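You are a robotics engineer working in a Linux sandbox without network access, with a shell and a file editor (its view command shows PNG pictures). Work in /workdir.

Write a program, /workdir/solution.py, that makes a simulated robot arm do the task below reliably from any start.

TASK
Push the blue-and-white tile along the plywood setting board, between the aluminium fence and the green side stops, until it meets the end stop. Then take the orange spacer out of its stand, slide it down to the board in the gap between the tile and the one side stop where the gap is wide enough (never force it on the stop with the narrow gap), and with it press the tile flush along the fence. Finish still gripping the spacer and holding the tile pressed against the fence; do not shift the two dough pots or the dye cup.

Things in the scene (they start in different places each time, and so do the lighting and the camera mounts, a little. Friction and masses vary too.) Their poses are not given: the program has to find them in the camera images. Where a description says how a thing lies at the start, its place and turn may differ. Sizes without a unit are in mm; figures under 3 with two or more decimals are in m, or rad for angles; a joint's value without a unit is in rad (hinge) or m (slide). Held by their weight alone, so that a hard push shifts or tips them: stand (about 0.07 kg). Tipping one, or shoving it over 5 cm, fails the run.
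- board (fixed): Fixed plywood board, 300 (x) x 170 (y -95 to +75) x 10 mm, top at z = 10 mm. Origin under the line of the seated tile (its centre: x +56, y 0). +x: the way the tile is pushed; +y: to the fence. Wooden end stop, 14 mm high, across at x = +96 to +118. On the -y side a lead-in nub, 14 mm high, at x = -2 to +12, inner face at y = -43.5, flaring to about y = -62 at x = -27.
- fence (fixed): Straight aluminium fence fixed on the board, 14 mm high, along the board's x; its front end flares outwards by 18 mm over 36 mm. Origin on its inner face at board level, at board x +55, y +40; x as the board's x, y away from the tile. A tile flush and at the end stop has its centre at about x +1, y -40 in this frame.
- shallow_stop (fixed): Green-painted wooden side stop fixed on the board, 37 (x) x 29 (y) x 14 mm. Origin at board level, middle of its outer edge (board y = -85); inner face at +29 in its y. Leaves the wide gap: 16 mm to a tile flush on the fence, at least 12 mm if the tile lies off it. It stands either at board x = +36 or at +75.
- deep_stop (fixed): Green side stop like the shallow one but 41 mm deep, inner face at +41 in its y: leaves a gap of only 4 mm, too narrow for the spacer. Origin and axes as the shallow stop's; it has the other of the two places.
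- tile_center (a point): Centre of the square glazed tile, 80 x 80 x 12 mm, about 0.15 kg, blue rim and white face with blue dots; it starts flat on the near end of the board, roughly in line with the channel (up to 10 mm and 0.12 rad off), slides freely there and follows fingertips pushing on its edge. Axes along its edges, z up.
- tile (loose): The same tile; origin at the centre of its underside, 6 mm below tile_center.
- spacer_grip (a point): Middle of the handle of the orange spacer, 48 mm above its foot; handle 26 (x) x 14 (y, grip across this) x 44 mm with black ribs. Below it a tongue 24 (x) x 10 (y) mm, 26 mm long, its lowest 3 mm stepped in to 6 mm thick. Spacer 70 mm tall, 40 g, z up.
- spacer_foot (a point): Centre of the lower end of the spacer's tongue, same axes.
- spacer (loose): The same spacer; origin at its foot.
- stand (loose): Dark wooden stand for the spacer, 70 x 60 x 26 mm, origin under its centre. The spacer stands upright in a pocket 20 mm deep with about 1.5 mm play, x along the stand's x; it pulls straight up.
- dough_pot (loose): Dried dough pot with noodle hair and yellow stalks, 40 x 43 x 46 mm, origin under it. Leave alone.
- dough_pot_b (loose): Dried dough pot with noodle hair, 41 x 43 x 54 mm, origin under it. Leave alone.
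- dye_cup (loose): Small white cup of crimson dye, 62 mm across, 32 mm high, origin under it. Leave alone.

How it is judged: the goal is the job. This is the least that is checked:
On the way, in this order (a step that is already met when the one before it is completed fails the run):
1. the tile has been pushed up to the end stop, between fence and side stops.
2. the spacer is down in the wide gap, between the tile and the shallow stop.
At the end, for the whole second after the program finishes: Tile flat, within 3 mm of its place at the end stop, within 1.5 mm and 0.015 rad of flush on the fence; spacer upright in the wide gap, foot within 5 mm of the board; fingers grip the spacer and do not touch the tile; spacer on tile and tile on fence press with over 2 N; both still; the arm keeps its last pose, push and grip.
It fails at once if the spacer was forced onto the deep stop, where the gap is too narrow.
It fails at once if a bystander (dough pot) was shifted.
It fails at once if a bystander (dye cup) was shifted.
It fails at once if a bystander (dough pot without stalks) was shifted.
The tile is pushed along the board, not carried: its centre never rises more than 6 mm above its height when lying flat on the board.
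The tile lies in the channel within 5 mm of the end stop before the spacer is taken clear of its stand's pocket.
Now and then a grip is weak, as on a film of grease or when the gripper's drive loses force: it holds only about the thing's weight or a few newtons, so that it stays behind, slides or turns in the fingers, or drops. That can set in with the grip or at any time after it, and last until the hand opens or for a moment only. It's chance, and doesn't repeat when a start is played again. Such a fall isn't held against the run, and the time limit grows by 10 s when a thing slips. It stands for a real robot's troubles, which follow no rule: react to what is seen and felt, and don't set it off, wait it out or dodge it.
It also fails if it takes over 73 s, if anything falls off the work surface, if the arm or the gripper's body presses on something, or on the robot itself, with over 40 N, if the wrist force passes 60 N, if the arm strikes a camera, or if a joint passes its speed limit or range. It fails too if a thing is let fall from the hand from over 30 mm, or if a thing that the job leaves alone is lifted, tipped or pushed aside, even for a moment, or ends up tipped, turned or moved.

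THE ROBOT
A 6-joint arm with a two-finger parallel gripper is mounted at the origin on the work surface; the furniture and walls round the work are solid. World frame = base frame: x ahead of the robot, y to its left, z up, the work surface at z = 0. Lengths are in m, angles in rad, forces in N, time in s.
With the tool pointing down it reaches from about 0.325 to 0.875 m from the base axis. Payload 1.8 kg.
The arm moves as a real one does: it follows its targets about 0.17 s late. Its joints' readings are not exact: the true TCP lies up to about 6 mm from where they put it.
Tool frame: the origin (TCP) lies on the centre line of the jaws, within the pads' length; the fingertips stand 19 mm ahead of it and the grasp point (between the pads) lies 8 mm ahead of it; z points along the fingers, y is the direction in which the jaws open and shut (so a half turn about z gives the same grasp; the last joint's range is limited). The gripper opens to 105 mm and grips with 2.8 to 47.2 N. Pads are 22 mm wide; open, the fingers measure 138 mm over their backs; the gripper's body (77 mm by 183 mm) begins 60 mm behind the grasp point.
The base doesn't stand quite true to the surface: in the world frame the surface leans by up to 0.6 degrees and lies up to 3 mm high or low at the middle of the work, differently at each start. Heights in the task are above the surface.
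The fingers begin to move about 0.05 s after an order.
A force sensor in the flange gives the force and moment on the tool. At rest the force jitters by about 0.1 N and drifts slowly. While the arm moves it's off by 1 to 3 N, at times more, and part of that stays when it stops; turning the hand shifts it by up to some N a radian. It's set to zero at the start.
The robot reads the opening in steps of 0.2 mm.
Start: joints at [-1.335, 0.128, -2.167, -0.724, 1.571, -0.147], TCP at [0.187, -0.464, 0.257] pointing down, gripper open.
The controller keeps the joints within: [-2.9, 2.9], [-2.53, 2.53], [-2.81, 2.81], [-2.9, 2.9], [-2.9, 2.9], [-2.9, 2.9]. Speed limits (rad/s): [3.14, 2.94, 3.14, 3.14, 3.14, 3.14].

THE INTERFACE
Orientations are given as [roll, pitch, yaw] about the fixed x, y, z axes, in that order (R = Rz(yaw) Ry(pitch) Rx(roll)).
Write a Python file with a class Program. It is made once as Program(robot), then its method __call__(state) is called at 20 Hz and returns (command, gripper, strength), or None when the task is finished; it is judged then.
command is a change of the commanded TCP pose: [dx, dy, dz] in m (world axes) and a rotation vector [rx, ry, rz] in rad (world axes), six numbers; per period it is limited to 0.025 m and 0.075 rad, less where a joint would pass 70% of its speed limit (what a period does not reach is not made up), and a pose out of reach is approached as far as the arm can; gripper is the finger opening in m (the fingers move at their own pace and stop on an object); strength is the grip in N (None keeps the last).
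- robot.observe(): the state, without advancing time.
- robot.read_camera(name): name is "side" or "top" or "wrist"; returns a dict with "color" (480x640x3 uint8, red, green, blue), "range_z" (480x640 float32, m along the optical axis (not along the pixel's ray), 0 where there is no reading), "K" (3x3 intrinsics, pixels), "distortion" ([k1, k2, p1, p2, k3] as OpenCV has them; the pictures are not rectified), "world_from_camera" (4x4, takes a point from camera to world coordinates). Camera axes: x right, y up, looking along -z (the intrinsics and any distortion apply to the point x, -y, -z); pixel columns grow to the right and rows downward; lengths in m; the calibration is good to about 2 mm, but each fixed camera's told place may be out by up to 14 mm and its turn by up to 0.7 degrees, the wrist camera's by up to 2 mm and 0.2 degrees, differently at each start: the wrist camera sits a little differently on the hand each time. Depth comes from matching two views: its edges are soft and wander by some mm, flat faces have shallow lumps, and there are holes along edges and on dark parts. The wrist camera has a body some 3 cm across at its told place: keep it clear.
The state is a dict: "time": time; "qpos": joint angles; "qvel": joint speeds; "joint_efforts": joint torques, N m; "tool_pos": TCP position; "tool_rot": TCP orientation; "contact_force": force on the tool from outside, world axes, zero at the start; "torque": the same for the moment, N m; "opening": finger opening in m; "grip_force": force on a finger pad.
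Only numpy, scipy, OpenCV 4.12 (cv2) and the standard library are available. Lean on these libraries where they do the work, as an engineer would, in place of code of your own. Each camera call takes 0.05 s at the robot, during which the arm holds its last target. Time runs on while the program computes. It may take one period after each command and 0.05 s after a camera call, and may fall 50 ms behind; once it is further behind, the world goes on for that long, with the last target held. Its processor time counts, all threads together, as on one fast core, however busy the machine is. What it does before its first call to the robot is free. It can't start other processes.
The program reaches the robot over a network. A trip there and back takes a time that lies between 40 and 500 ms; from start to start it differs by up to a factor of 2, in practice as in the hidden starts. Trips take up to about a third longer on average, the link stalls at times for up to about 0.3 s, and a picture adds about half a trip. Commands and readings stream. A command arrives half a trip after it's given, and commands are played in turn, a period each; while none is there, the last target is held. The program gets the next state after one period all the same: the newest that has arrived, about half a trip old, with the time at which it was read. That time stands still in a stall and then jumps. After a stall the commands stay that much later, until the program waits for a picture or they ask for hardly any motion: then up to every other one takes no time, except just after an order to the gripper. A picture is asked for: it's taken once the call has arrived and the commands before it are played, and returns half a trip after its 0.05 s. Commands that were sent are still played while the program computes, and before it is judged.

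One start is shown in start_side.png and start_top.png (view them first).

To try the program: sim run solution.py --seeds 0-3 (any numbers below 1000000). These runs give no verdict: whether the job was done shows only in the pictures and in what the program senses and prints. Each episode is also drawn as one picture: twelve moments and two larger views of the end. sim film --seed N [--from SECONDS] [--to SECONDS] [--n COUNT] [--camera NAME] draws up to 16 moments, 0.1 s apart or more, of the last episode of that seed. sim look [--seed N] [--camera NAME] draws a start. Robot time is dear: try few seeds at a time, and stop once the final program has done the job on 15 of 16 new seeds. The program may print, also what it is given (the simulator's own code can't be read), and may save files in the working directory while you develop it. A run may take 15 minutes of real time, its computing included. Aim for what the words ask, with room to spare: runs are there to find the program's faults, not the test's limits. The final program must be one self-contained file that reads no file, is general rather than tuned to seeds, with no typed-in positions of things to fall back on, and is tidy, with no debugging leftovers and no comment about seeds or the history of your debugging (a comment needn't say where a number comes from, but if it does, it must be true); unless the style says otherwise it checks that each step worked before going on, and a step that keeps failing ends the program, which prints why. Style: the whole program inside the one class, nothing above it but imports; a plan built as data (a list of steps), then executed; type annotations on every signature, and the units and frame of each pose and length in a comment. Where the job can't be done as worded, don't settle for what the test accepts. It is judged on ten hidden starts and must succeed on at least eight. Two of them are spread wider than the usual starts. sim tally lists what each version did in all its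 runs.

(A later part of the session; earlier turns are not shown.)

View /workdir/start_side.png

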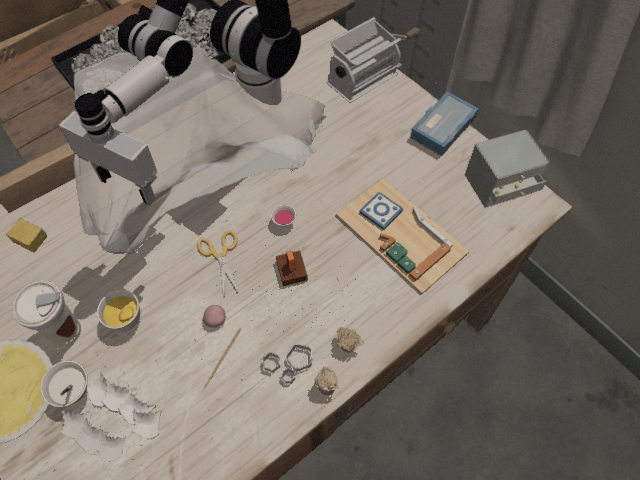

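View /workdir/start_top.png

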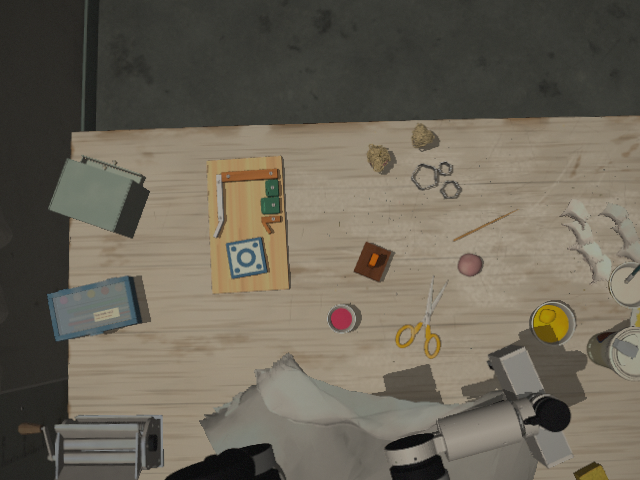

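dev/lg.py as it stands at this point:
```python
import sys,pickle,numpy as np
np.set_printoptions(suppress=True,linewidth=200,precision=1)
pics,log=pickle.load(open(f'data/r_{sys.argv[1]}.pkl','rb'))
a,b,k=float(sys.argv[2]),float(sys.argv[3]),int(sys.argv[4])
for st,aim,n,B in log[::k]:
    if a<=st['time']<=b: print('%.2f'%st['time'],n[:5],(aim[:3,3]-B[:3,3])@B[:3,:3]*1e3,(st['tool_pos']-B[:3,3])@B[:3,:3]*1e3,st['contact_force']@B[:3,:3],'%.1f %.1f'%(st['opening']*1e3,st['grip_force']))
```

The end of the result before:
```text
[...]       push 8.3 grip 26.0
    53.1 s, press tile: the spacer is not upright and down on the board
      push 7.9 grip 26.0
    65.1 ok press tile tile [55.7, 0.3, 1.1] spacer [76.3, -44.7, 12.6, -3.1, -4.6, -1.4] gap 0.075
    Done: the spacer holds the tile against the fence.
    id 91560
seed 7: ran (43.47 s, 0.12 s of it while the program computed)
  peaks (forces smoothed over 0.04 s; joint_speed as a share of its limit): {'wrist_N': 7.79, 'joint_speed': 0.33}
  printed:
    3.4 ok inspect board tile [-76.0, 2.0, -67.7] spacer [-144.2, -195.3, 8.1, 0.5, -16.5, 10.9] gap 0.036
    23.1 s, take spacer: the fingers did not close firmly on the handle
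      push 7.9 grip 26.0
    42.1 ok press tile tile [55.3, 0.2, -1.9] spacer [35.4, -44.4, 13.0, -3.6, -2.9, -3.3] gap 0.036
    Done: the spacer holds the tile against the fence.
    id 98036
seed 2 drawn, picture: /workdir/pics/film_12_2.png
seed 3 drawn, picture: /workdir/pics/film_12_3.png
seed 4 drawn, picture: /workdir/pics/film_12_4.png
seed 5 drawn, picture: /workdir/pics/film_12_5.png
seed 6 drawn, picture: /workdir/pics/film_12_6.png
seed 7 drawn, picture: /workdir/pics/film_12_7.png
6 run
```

```bash
cd /workdir; rm data/r_80001.pkl; python3 dev/lg.py 91560 29 42 2; echo; python3 dev/lg.py 98036 21 23 2
```

```bash
cd /workdir; python3 dev/lg.py 57415 23.5 37 3
```

```text
29.06 lower [ 76.  -47.9  66.5] [ 75.2 -47.2  66.3] [-4.5 -0.9 -0.4] 13.9 26.0
29.16 lower [ 76.  -47.9  66.5] [ 75.2 -47.2  65.9] [-4.9 -1.2 -0.4] 13.9 26.0
29.26 lower [ 76.  -47.9  66.5] [ 75.2 -47.2  65.9] [-5.  -1.2 -0.1] 13.9 26.0
29.36 lower [ 75.2 -47.3  65.9] [ 75.2 -47.3  65.9] [-4.7 -0.8 -0.1] 13.9 26.0
29.45 lower [ 75.2 -47.3  65.9] [ 75.2 -47.2  66. ] [-5.1 -1.1 -0.1] 13.9 26.0
29.56 lower [ 75.2 -47.3  65.8] [ 75.2 -47.3  65.9] [-5. -1. -0.] 13.9 26.0
29.65 lower [ 75.2 -47.3  65.6] [ 75.2 -47.2  65.9] [-4.9 -1.2 -0.2] 13.9 26.0
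29.76 lower [ 75.2 -47.3  65.4] [ 75.2 -47.3  65.9] [-4.5 -1.4 -0.3] 13.9 26.0
29.86 lower [ 75.2 -47.3  65.2] [ 75.2 -47.3  66. ] [-5.2 -1.2 -0.3] 13.9 26.0
29.96 lower [ 75.2 -47.3  65. ] [ 75.2 -47.3  65.7] [-4.8 -1.   0.1] 13.9 26.0
30.06 lower [ 75.2 -47.3  64.8] [ 75.3 -47.2  65.3] [-4.8 -1.  -0.2] 13.9 26.0
30.16 lower [ 75.2 -47.3  64.6] [ 75.2 -47.2  64.9] [-4.8 -1.1  0. ] 13.9 26.0
30.26 lower [ 75.2 -47.3  64.4] [ 75.2 -47.2  64.7] [-5.1 -0.9  0.3] 13.9 26.0
30.35 lower [ 75.2 -47.3  64.2] [ 75.2 -47.2  64.7] [-4.8 -1.2 -0.2] 13.9 26.0
30.46 lower [ 75.2 -47.3  64. ] [ 75.2 -47.2  64.5] [-4.6 -0.8  0.1] 13.9 26.0
30.56 lower [ 75.2 -47.3  63.8] [ 75.2 -47.2  64.3] [-5.  -1.3  0.1] 13.9 26.0
30.66 lower [ 75.2 -47.3  63.6] [ 75.2 -47.3  64.1] [-4.8 -1.1 -0.4] 13.9 26.0
30.76 lower [ 75.2 -47.3  63.4] [ 75.2 -47.2  63.9] [-5.  -1.1  0.1] 13.9 26.0
30.84 lower [ 75.2 -47.3  63.2] [ 75.2 -47.2  63.7] [-4.5 -0.7 -0.4] 13.9 26.0
30.96 lower [ 75.2 -47.3  63.1] [ 75.2 -47.2  63.5] [-4.7 -0.7 -0.2] 13.9 26.0
31.06 lower [ 75.2 -47.3  62.9] [ 75.2 -47.2  63.4] [-5.3 -1.   1.4] 13.9 26.0
31.16 lower [ 75.2 -47.3  63. ] [ 75.3 -47.2  63.4] [-5.7 -0.8  2.3] 13.9 26.0
31.26 lower [ 75.2 -47.3  63.3] [ 75.4 -47.3  63.4] [-6.  -0.8  3.4] 13.9 26.0
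31.36 lower [ 75.2 -47.3  63.6] [ 75.4 -47.3  63.3] [-6.6 -0.9  5.1] 13.9 26.0
31.46 lower [ 75.2 -47.3  63.9] [ 75.4 -47.3  63.3] [-6.8 -0.4  5.3] 13.9 26.0
31.55 lower [ 75.2 -47.3  64.2] [ 75.4 -47.3  63.4] [-6.8 -0.5  5.1] 13.9 26.0
31.66 lower [ 75.2 -47.3  64.5] [ 75.4 -47.3  63.3] [-6.8 -0.7  5.5] 13.9 26.0
31.76 lower [ 75.2 -47.3  64.8] [ 75.4 -47.3  63.3] [-6.9 -0.7  5.3] 13.9 26.0
31.85 lower [ 75.2 -47.3  65.1] [ 75.4 -47.3  63.3] [-6.8 -0.6  5.3] 13.9 26.0
31.96 lower [ 75.2 -47.3  65.4] [ 75.4 -47.3  63.3] [-6.8 -0.7  5.6] 13.9 26.0
32.06 lower [ 75.2 -47.3  65.7] [ 75.4 -47.3  63.3] [-6.6 -0.5  5.2] 13.9 26.0
32.16 lower [ 75.2 -47.3  66. ] [ 75.4 -47.3  63.4] [-6.6 -0.6  5.2] 13.9 26.0
32.25 lower [ 75.2 -47.3  66.3] [ 75.4 -47.3  63.4] [-6.9 -0.7  5.5] 13.9 26.0
32.36 lower [ 75.2 -47.3  66.6] [ 75.4 -47.3  63.4] [-6.6 -0.8  5.3] 13.9 26.0
32.46 lower [ 75.2 -47.3  66.9] [ 75.4 -47.3  63.4] [-6.9 -0.3  5.6] 13.9 26.0
32.56 press [ 75.2 -47.3  66.9] [ 75.4 -47.3  63.4] [-6.6 -0.5  5.5] 13.9 26.0
32.66 press [ 75.2 -47.3  66.9] [ 75.4 -47.3  63.3] [-6.6 -0.9  5.3] 13.9 26.0
32.75 press [ 75.2 -47.3  66.9] [ 75.5 -47.3  63.4] [-6.6 -0.6  5.7] 13.9 26.0
32.85 press [ 75.2 -47.3  66.9] [ 75.4 -47.3  63.4] [-6.8 -0.7  5.4] 13.9 26.0
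33.11 press [ 75.4 -47.3  63.3] [ 75.4 -47.3  63.3] [-6.5 -0.8  5.6] 13.9 26.0
33.20 press [ 75.4 -47.3  63.3] [ 75.4 -47.3  63.4] [-6.4 -0.5  5.4] 13.9 26.0
33.31 press [ 75.4 -47.1  63.3] [ 75.4 -47.3  63.4] [-6.6 -0.7  5.3] 13.9 26.0
33.41 press [ 75.4 -46.9  63.3] [ 75.4 -47.3  63.4] [-6.8 -0.5  5.5] 13.9 26.0
33.51 press [ 75.4 -46.7  63.3] [ 75.4 -47.3  63.4] [-6.8 -0.7  5.2] 13.9 26.0
33.61 press [ 75.4 -46.5  63.3] [ 75.4 -47.3  63.4] [-6.7 -0.6  5.5] 13.9 26.0
33.70 press [ 75.4 -46.3  63.3] [ 75.4 -47.3  63.4] [-6.9 -0.6  5.2] 13.9 26.0
33.81 press [ 75.4 -46.1  63.3] [ 75.4 -47.3  63.4] [-6.9 -1.   5.6] 13.9 26.0
33.90 press [ 75.4 -45.9  63.3] [ 75.4 -47.3  63.4] [-6.7 -0.7  5.5] 13.9 26.0
34.00 press [ 75.4 -45.7  63.3] [ 75.4 -47.3  63.4] [-6.8 -0.8  5.7] 13.9 26.0
34.10 press [ 75.4 -45.5  63.3] [ 75.4 -47.3  63.3] [-6.9 -0.8  5.6] 13.9 26.0
34.21 press [ 75.4 -45.3  63.3] [ 75.4 -47.3  63.4] [-6.8 -0.5  5.3] 13.9 26.0
34.31 press [ 75.4 -45.1  63.3] [ 75.4 -47.3  63.4] [-6.9 -0.6  5.6] 13.9 26.0
34.40 press [ 75.4 -44.9  63.3] [ 75.4 -47.3  63.4] [-6.7 -0.4  5.3] 13.9 26.0
34.51 press [ 75.4 -44.7  63.3] [ 75.4 -47.3  63.3] [-6.9 -0.8  5.5] 13.9 26.0
34.61 press [ 75.4 -44.5  63.3] [ 75.4 -47.3  63.3] [-6.9 -0.6  5.2] 13.9 26.0
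34.70 press [ 75.4 -44.3  63.3] [ 75.4 -47.3  63.3] [-6.4 -0.5  5.6] 13.9 26.0
34.81 press [ 75.4 -44.1  63.3] [ 75.4 -47.3  63.3] [-6.9 -0.8  5.4] 13.9 26.0
34.91 press [ 75.4 -43.9  63.3] [ 75.4 -47.3  63.4] [-4.2 -1.2  5.2] 13.9 26.0
35.01 press [ 75.4 -43.7  63.3] [ 74.7 -47.2  63.5] [-5.2 -1.2 -0.2] 13.9 26.0
35.11 press [ 75.4 -43.5  63.3] [ 74.9 -47.2  64.7] [-4.7 -0.8 -0.3] 13.9 26.0
35.21 press [ 75.4 -43.3  63.3] [ 75.1 -47.2  65.9] [-4.7 -0.6 -0.4] 13.9 26.0
35.31 press [ 75.4 -43.1  63.3] [ 75.2 -46.9  66.5] [-4.9 -0.7 -0.3] 13.9 26.0
35.41 press [ 75.4 -42.9  63.3] [ 75.3 -45.5  66.7] [-4.7 -1.  -0.7] 13.9 26.0
35.51 press [ 75.4 -42.7  63.3] [ 75.2 -44.8  66.7] [-4.7 -3.4 -0.7] 13.9 26.0
35.61 press [ 75.4 -42.5  63.3] [ 75.2 -44.7  66.7] [-4.5 -5.2 -1.4] 13.9 26.0
35.71 press [ 75.4 -42.3  63.3] [ 75.2 -44.6  66.7] [-4.4 -6.7 -1.6] 13.9 26.0
35.80 press [ 75.4 -42.1  63.3] [ 75.2 -44.6  66.8] [-4.8 -7.2 -1.5] 13.9 26.0
35.91 press [ 75.4 -42.   63.3] [ 75.2 -44.6  66.8] [-4.5 -7.9 -1.5] 13.9 26.0
36.01 press [ 75.4 -42.   63.3] [ 75.2 -44.5  66.8] [-4.5 -7.9 -1.5] 13.9 26.0
36.10 press [ 75.4 -42.   63.3] [ 75.2 -44.5  66.8] [-4.6 -8.3 -1.2] 13.9 26.0
36.21 press [ 75.4 -42.   63.3] [ 75.2 -44.5  66.8] [-4.5 -8.4 -1.5] 13.9 26.0
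36.30 press [ 75.4 -42.   63.3] [ 75.2 -44.5  66.8] [-4.9 -8.3 -1.4] 13.9 26.0
36.56 press [ 75.2 -44.5  66.8] [ 75.2 -44.5  66.8] [-4.6 -8.5 -1.5] 13.9 26.0
36.66 press [ 75.2 -44.5  66.8] [ 75.2 -44.5  66.8] [-4.5 -8.5 -1.5] 13.9 26.0
36.76 press [ 75.2 -45.   66.8] [ 75.2 -44.5  66.8] [-4.5 -8.7 -1.5] 13.9 26.0
36.86 press [ 75.2 -46.2  66.8] [ 75.2 -44.5  66.8] [-4.5 -8.5 -1.5] 13.9 26.0
36.95 press [ 75.2 -47.6  66.8] [ 75.2 -44.5  66.8] [-4.3 -8.2 -1.5] 13.9 26.0
37.05 press [ 75.2 -48.5  66.8] [ 75.2 -44.5  66.8] [-4.5 -8.8 -1.3] 13.9 26.0
37.16 press [ 75.2 -48.7  66.8] [ 75.2 -44.5  66.8] [-4.5 -8.5 -1.2] 13.9 26.0
37.26 press [ 75.2 -48.7  66.8] [ 75.2 -44.5  66.8] [-4.4 -8.7 -1.4] 13.9 26.0
37.36 press [ 75.2 -48.7  66.8] [ 75.2 -44.5  66.8] [-4.3 -8.5 -1.4] 13.9 26.0
37.46 press [ 75.2 -48.7  66.8] [ 75.2 -44.5  66.8] [-4.6 -8.9 -1.7] 13.9 26.0
37.56 lower [ 75.2 -44.5  66.8] [ 75.2 -44.5  66.8] [-4.4 -8.9 -1.5] 13.9 26.0
37.66 lower [ 75.2 -44.5  66.8] [ 75.2 -44.5  66.8] [-4.3 -8.9 -1.5] 13.9 26.0
37.76 lower [ 75.2 -44.5  66.8] [ 75.2 -44.5  66.8] [-4.2 -8.5 -1.5] 13.9 26.0
37.86 lower [ 75.2 -44.5  66.8] [ 75.2 -44.5  66.8] [-4.5 -8.5 -1.2] 13.9 26.0
37.96 lower [ 75.3 -45.4  66.8] [ 75.2 -44.5  66.8] [-4.4 -8.4 -1.6] 13.9 26.0
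38.19 lower [ 75.8 -47.8  66.8] [ 75.2 -44.5  66.8] [-4.4 -8.5 -1.7] 13.9 26.0
38.29 lower [ 75.8 -47.8  66.8] [ 75.2 -44.5  66.8] [-4.4 -8.6 -1.4] 13.9 26.0
38.40 lower [ 75.8 -47.8  66.8] [ 75.2 -44.5  66.8] [-4.2 -8.8 -1.1] 13.9 26.0
38.50 lower [ 75.8 -47.8  66.8] [ 75.2 -44.5  66.8] [-4.6 -8.6 -1.1] 13.9 26.0
38.60 lower [ 75.8 -47.8  66.8] [ 75.2 -44.5  66.8] [-4.  -8.3 -1.5] 13.9 26.0
38.85 lower [ 75.8 -46.9  66.8] [ 75.2 -44.5  66.8] [-4.  -8.3 -1.3] 13.9 26.0
38.95 lower [ 76.  -47.8  66.8] [ 75.2 -44.6  66.8] [-3.9 -7.1 -1.5] 13.9 26.0
39.05 lower [ 76.  -47.8  66.8] [ 75.3 -45.   66.8] [-5.5 -1.9 -0.5] 13.9 26.0
39.15 lower [ 76.  -47.8  66.8] [ 76.4 -47.3  67.6] [-5.  -0.6 -0. ] 13.9 26.0
39.25 lower [ 76.  -47.8  66.8] [ 76.9 -50.   67.9] [-5.  -0.5 -0.1] 13.9 26.0
39.35 lower [ 76.  -47.8  66.8] [ 77.  -51.3  67.9] [-5.1  1.5 -0.1] 13.9 26.0
39.45 lower [ 76.7 -50.5  67.9] [ 77.  -51.5  67.9] [-6.2  3.4  0.3] 13.9 26.0
39.70 lower [ 75.9 -47.9  67.9] [ 77.  -51.6  67.9] [-6.   4.9  0.5] 13.9 26.0
39.80 lower [ 75.9 -47.9  67.9] [ 77.  -51.6  67.9] [-6.1  4.9  0.3] 13.9 26.0
39.90 lower [ 75.9 -47.9  67.9] [ 77.  -51.6  67.9] [-5.9  5.6  0.4] 13.9 26.0
40.00 lower [ 75.9 -47.9  67.9] [ 77.  -51.7  67.9] [-5.8  8.1  0.8] 13.9 26.0
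40.10 lower [ 75.9 -47.9  67.9] [ 77.  -51.7  67.9] [-5.2  9.   0.2] 13.9 26.1
40.19 lower [ 76.7 -50.6  67.8] [ 77.  -51.6  67.9] [-4.6  9.   1.6] 13.9 26.0
40.45 lower [ 75.9 -47.8  67.8] [ 77.  -51.6  67.8] [-4.2  9.4  0.9] 13.9 26.1
40.55 lower [ 75.9 -47.8  67.8] [ 76.9 -51.7  67.8] [-3.6 10.1  0.9] 13.9 26.1
40.64 lower [ 75.9 -47.8  67.8] [ 76.8 -51.2  67.7] [-3.3  6.5 -0.9] 13.9 26.0
40.75 lower [ 75.9 -47.8  67.8] [ 76.7 -50.9  67.7] [-4.2  3.9 -1.2] 13.9 26.0
40.75 lower [ 75.9 -47.8  67.8] [ 76.7 -50.9  67.7] [-4.2  3.9 -1.2] 13.9 26.0
40.95 lower [ 75.9 -47.8  67.8] [ 76.5 -50.4  67.7] [-4.7 -0.8 -0.5] 13.9 26.0
41.04 lower [ 75.9 -47.8  67.8] [ 76.5 -49.4  67.7] [-4.9 -0.9 -0.9] 13.9 26.0
41.15 lower [ 75.9 -47.8  67.8] [ 76.5 -47.9  67.7] [-4.8 -1.3 -0.7] 13.9 26.0
41.25 lower [ 75.9 -47.8  67.8] [ 76.5 -47.   67.7] [-4.6 -1.4 -0.4] 13.9 26.0
41.34 lower [ 75.9 -47.8  67.8] [ 76.4 -46.5  67.6] [-4.2 -1.  -0.3] 13.9 26.0
41.45 lower [ 75.9 -47.8  67.8] [ 76.2 -46.1  67.3] [-4.9 -1.5 -0.4] 13.9 26.0
41.71 lower [ 75.9 -47.8  67.1] [ 74.8 -46.   66.5] [-4.9 -1.2 -0.6] 13.9 26.0
41.81 lower [ 75.9 -47.8  67.1] [ 74.7 -46.   66.4] [-4.5 -0.9 -0.2] 13.9 26.0
41.92 lower [ 75.9 -47.8  67.1] [ 74.5 -45.4  66.3] [-5.  -0.8 -0.6] 13.9 26.0

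21.03 take  [-147.3 -192.2   59.1] [-147.2 -192.2   59.2] [-2.3  1.   0.3] 13.9 26.0
21.13 take  [-147.3 -192.2   59.1] [-147.2 -192.2   59.2] [-2.8  1.   0.1] 13.9 26.0
21.23 take  [-147.3 -192.2   59.1] [-147.2 -192.2   59.2] [-2.5  0.8  0.2] 14.1 6.2
21.33 take  [-147.3 -192.2   59.1] [-147.2 -192.2   59.2] [-2.6  0.8  0.4] 14.1 4.6
21.43 take  [-147.3 -192.2   59.1] [-147.2 -192.2   59.2] [-2.5  0.8  0.2] 14.1 4.6
21.53 take  [-147.3 -192.2   59.1] [-147.2 -192.2   59.1] [-2.6  0.8  0.9] 14.1 4.6
21.63 take  [-147.3 -192.2   59.1] [-147.5 -192.1   58.7] [-2.5  1.   0.4] 14.1 4.6
21.73 take  [-147.5 -192.1   58.5] [-147.5 -192.1   58.5] [-2.4  1.   0.3] 14.1 4.6
21.83 take  [-147.5 -192.1   58.5] [-147.5 -192.1   58.5] [-2.5  1.   0.7] 14.1 4.6
21.93 take  [-147.5 -192.1   58.5] [-147.5 -192.1   58.5] [-2.4  1.3  0.3] 15.9 0.0
22.03 take  [-147.5 -192.1   58.5] [-147.5 -192.1   58.5] [-2.5  1.4  0.1] 19.5 0.0
22.13 take  [-147.5 -192.1   58.5] [-147.5 -192.1   58.5] [-2.3  1.   0.3] 23.1 0.0
22.23 take  [-147.5 -192.1   58.5] [-147.5 -192.1   58.5] [-2.8  0.9  0. ] 26.9 0.0
22.32 take  [-147.5 -192.1   58.5] [-147.5 -192.1   58.5] [-2.4  0.7 -0. ] 27.9 0.0
22.43 take  [-147.5 -192.1   58.5] [-147.5 -192.1   58.5] [-2.3  0.9  0.4] 28.1 0.0
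22.53 take  [-147.5 -192.1   59.4] [-147.5 -192.1   58.5] [-2.5  1.   0. ] 28.1 0.0
22.63 take  [-147.5 -192.1   65.5] [-147.5 -192.1   58.5] [-2.2  1.1  0.3] 28.1 0.0
22.73 take  [-147.5 -192.1   75.4] [-147.5 -192.1   58.5] [-2.5  1.   0.5] 28.1 0.0
22.83 take  [-147.5 -192.1   86.5] [-147.8 -191.9   59.4] [-2.3  1.3 -0.3] 28.1 0.0
22.93 take  [-147.5 -192.1   96.4] [-148.  -191.8   66. ] [-2.7  0.6 -0.5] 28.1 0.0
```

```text
23.56 carry [ -36.3 -156.6  114. ] [ -52.2 -175.3  111.9] [ 4.4 -0.3 -0.3] 13.9 26.0
23.71 carry [ -19.5 -131.5  114. ] [ -46.7 -169.6  114.5] [ 4.1 -1.6 -0.6] 13.9 26.0
23.86 carry [  -0.4 -103.   114. ] [ -34.5 -153.4  117. ] [ 4.6 -1.  -0.3] 13.9 26.0
24.01 carry [ 17.6 -76.1 114. ] [ -17.8 -128.8  117.1] [ 3.7 -0.2 -0.3] 13.9 26.0
24.16 carry [ 31.  -56.3 114. ] [   0.7 -101.   116.9] [ 5.1 -0.3 -0.4] 13.9 26.0
24.31 carry [ 36.2 -48.5 114. ] [ 17.7 -75.2 116.9] [ 3.8 -0.5 -0.1] 13.9 26.0
24.46 lower [ 36.2 -48.5 114. ] [ 29.7 -56.7 116.7] [ 4.4 -0.3 -0.8] 13.9 26.0
24.61 lower [ 36.2 -48.5 114. ] [ 34.6 -49.4 116.3] [ 3.5 -0.3 -0.4] 13.9 26.0
24.76 lower [ 36.2 -48.5 114. ] [ 35.8 -48.8 115.3] [ 3.9 -0.6 -0.1] 13.9 26.0
24.91 lower [ 36.2 -48.5 114. ] [ 36.1 -48.8 114.6] [ 3.2 -1.2 -0.4] 13.9 26.0
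25.22 lower [ 36.2 -48.6 110.6] [ 36.3 -48.7 114.3] [ 3.  -0.9 -0.2] 13.9 26.0
25.37 lower [ 36.2 -48.5 101.3] [ 36.1 -48.6 113.5] [ 3.5 -1.1  0.1] 13.9 26.0
25.52 lower [ 36.2 -48.4  90.8] [ 35.7 -48.6 108.1] [ 3.7 -1.4 -0.7] 13.9 26.0
25.67 lower [ 36.3 -48.4  82.9] [ 36.8 -48.3  99.4] [ 4.  -1.  -0.2] 13.9 26.0
25.82 lower [ 36.3 -48.4  81. ] [ 37.  -47.8  89.2] [ 3.8 -1.  -0.4] 13.9 26.0
25.96 lower [ 36.3 -48.4  81. ] [ 36.9 -47.8  82.5] [ 3.9 -0.9 -0.3] 13.9 26.0
26.12 lower [ 36.3 -48.4  81. ] [ 37.3 -47.8  81.2] [ 3.3 -0.6  0. ] 13.9 26.0
26.27 lower [ 37.5 -47.6  81.3] [ 37.5 -47.6  81.4] [ 3.7 -0.7 -0. ] 13.9 26.0
26.57 lower [ 37.4 -47.7  80.4] [ 37.6 -47.6  81.4] [ 3.7 -0.9 -0.4] 13.9 26.0
26.73 lower [ 37.3 -47.7  78.6] [ 36.9 -47.6  81.1] [ 3.1 -0.7 -0.1] 13.9 26.0
26.88 lower [ 37.1 -47.8  76.3] [ 36.6 -47.6  80.1] [ 3.1 -0.3  0.1] 13.9 26.0
27.02 lower [ 36.9 -47.9  73.7] [ 36.2 -47.5  77.7] [ 3.1 -1.1 -0.2] 13.9 26.0
27.18 lower [ 36.7 -48.1  71.1] [ 35.9 -47.5  75.2] [ 3.3 -0.3  0. ] 13.9 26.0
27.32 lower [ 36.5 -48.1  68.8] [ 35.7 -47.3  72.6] [ 3.7 -0.7  0.4] 13.9 26.0
27.48 lower [ 36.3 -48.2  67. ] [ 35.5 -47.3  70. ] [ 3.6 -1.  -0.1] 13.9 26.0
27.62 lower [ 36.3 -48.3  66.1] [ 35.3 -47.3  67.8] [ 3.6 -0.9 -0.2] 13.9 26.0
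27.77 lower [ 36.3 -48.3  66.1] [ 35.1 -47.2  66.2] [ 3.4 -1.2 -0.4] 13.9 26.0
27.93 lower [ 36.3 -48.3  66.1] [ 35.1 -47.2  65.4] [ 3.5 -0.7 -0.1] 13.9 26.0
28.07 lower [ 36.3 -48.3  66.1] [ 35.2 -47.2  65.4] [ 3.5 -1.2 -0.1] 13.9 26.0
28.23 lower [ 35.2 -47.3  65.4] [ 35.2 -47.7  65.4] [ 3.2 -1.1 -0.2] 13.9 26.0
28.38 lower [ 35.2 -47.3  65.2] [ 35.2 -48.5  65.5] [ 3.6 -1.1 -0.5] 13.9 26.0
28.52 lower [ 35.2 -47.3  64.9] [ 35.2 -48.6  65.4] [ 3.6 -1.2 -0.1] 13.9 26.0
28.68 lower [ 35.2 -47.3  64.6] [ 35.2 -48.6  65.4] [ 3.8 -1.2  0.2] 13.9 26.0
28.82 lower [ 35.2 -47.3  64.3] [ 35.2 -48.5  64.7] [ 3.6 -1.  -0.4] 13.9 26.0
28.98 lower [ 35.2 -47.3  64. ] [ 35.1 -48.6  64.4] [ 3.2 -1.5 -0.4] 13.9 26.0
29.12 lower [ 35.2 -47.3  63.7] [ 35.1 -48.6  64.2] [ 3.5 -0.6 -0.3] 13.9 26.0
29.27 lower [ 35.2 -47.3  63.4] [ 35.1 -48.5  63.9] [ 3.4 -1.  -0.3] 13.9 26.0
29.43 lower [ 35.2 -47.3  63.1] [ 35.1 -48.5  63.6] [ 3.6 -1.  -0.5] 13.9 26.0
29.57 lower [ 35.2 -47.3  62.8] [ 35.1 -48.5  63.3] [ 3.4 -1.4 -0.3] 13.9 26.0
29.73 lower [ 35.2 -47.3  62.5] [ 35.2 -48.6  63.1] [ 3.  -0.8  1.4] 13.9 26.0
29.88 lower [ 35.2 -47.3  63. ] [ 35.3 -48.6  63.1] [ 2.3 -1.1  4.2] 13.9 26.0
30.02 lower [ 35.2 -47.3  63.4] [ 35.4 -48.6  63.1] [ 1.6 -1.   6.3] 13.9 26.0
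30.18 lower [ 35.2 -47.3  63.9] [ 35.4 -48.6  63.1] [ 1.3 -0.6  6.1] 13.9 26.0
30.32 lower [ 35.2 -47.3  64.3] [ 35.4 -48.6  63. ] [ 1.4 -1.   5.8] 13.9 26.0
30.48 lower [ 35.2 -47.3  64.8] [ 35.4 -48.6  63. ] [ 1.2 -1.   5.6] 13.9 26.0
30.62 lower [ 35.2 -47.3  65.2] [ 35.4 -48.6  63. ] [ 1.5 -0.8  5.7] 13.9 26.0
30.77 lower [ 35.2 -47.3  65.7] [ 35.4 -48.6  63.1] [ 1.4 -0.9  5.8] 13.9 26.0
30.93 lower [ 35.2 -47.3  66.1] [ 35.4 -48.6  63.1] [ 1.3 -0.6  6.2] 13.9 26.0
31.07 lower [ 35.2 -47.3  66.6] [ 35.4 -48.6  63. ] [ 1.6 -1.   5.6] 13.9 26.0
31.23 press [ 35.2 -47.3  66.6] [ 35.4 -48.6  63. ] [ 1.1 -0.7  6. ] 13.9 26.0
31.38 press [ 35.2 -47.3  66.6] [ 35.1 -48.5  63.1] [ 3.6 -1.1  0.7] 13.9 26.0
31.52 press [ 35.2 -47.3  66.6] [ 34.9 -48.5  64.5] [ 3.4 -1.1 -0.4] 13.9 26.0
31.68 press [ 35.2 -47.3  66.6] [ 35.3 -48.6  66.1] [ 3.1 -1.2 -0.1] 13.9 26.0
31.98 press [ 35.3 -48.6  66.4] [ 35.3 -48.6  66.5] [ 3.3 -0.9 -0.6] 13.9 26.0
32.13 press [ 35.3 -48.5  66.4] [ 35.2 -48.7  66.5] [ 3.2 -1.1 -1. ] 13.9 26.0
32.28 press [ 35.3 -48.2  66.4] [ 35.2 -48.7  66.6] [ 3.4 -1.1 -0.6] 13.9 26.0
32.43 press [ 35.3 -47.9  66.4] [ 35.2 -48.7  66.5] [ 3.7 -1.3 -0.4] 13.9 26.0
32.58 press [ 35.3 -47.6  66.4] [ 35.2 -48.7  66.5] [ 3.7 -1.  -0.5] 13.9 26.0
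32.73 press [ 35.3 -47.3  66.4] [ 35.2 -48.7  66.5] [ 3.4 -1.1 -0.6] 13.9 26.0
32.88 press [ 35.3 -47.   66.4] [ 35.2 -48.7  66.5] [ 3.5 -1.1 -0.5] 13.9 26.0
33.03 press [ 35.3 -46.7  66.4] [ 35.2 -48.7  66.5] [ 3.4 -0.5 -0.7] 13.9 26.0
33.18 press [ 35.3 -46.4  66.4] [ 35.2 -48.7  66.5] [ 3.3 -0.9 -0.7] 13.9 26.0
33.33 press [ 35.3 -46.1  66.4] [ 35.2 -48.1  66.5] [ 3.4 -1.  -0.3] 13.9 26.0
33.48 press [ 35.3 -45.8  66.4] [ 35.1 -46.8  66.5] [ 3.2 -0.7 -0.7] 13.9 26.0
33.63 press [ 35.3 -45.5  66.4] [ 35.1 -46.1  66.5] [ 3.5 -1.2 -0.4] 13.9 26.0
33.77 press [ 35.3 -45.2  66.4] [ 35.1 -45.8  66.5] [ 3.7 -1.  -0.6] 13.9 26.0
33.84 press [ 35.3 -45.   66.4] [ 35.1 -45.6  66.5] [ 3.7 -1.4 -0.6] 13.9 26.0
34.08 press [ 35.3 -44.9  66.4] [ 35.1 -45.3  66.5] [ 3.6 -1.8 -0.3] 13.9 26.0
34.23 press [ 35.3 -44.6  66.4] [ 35.1 -45.1  66.5] [ 3.5 -1.6 -0.4] 13.9 26.0
34.38 press [ 35.3 -44.3  66.4] [ 35.1 -44.9  66.5] [ 3.8 -2.5 -0.7] 13.9 26.0
34.53 press [ 35.3 -44.   66.4] [ 35.  -44.8  66.5] [ 3.9 -4.  -0.7] 13.9 26.0
34.68 press [ 35.3 -43.7  66.4] [ 35.1 -44.8  66.5] [ 4.2 -6.  -0.7] 13.9 26.0
34.83 press [ 35.3 -43.4  66.4] [ 35.1 -44.7  66.5] [ 4.1 -7.7 -0.8] 13.9 26.0
34.98 press [ 35.3 -43.4  66.4] [ 35.1 -44.6  66.5] [ 4.3 -9.3 -0.9] 13.9 26.0
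35.13 press [ 35.3 -43.4  66.4] [ 35.1 -44.6  66.5] [ 4.1 -9.7 -0.8] 13.9 26.0
35.28 press [ 35.3 -43.4  66.4] [ 35.  -44.6  66.5] [ 4.2 -9.8 -0.7] 13.9 26.0
35.59 press [ 35.1 -44.7  66.5] [ 35.1 -44.7  66.5] [  4.2 -10.   -1. ] 13.9 26.0
35.74 press [ 35.1 -45.2  66.5] [ 35.1 -44.7  66.5] [ 4.2 -9.9 -0.9] 13.9 26.0
35.89 press [ 35.1 -47.1  66.5] [ 35.1 -44.7  66.5] [ 4.4 -9.9 -0.8] 13.9 26.0
36.04 press [ 35.1 -48.7  66.5] [ 35.1 -44.7  66.5] [ 4.4 -9.9 -0.7] 13.9 26.0
36.19 press [ 35.1 -48.8  66.5] [ 35.1 -44.7  66.5] [ 4.4 -9.6 -0.9] 13.9 26.0
36.34 press [ 35.1 -48.8  66.5] [ 35.1 -44.7  66.5] [ 4.2 -9.6 -0.9] 13.9 26.0
36.49 press [ 35.1 -48.8  66.5] [ 35.1 -44.7  66.5] [ 4.3 -9.7 -1. ] 13.9 26.0
36.64 lower [ 35.1 -44.7  66.5] [ 35.1 -44.7  66.5] [ 4.4 -9.6 -0.9] 13.9 26.0
36.79 lower [ 35.1 -44.7  66.5] [ 35.1 -44.7  66.5] [ 4.4 -9.7 -1. ] 13.9 26.0
36.94 lower [ 35.1 -44.7  66.5] [ 35.1 -44.7  66.5] [ 4.4 -9.5 -0.7] 13.9 26.0
```

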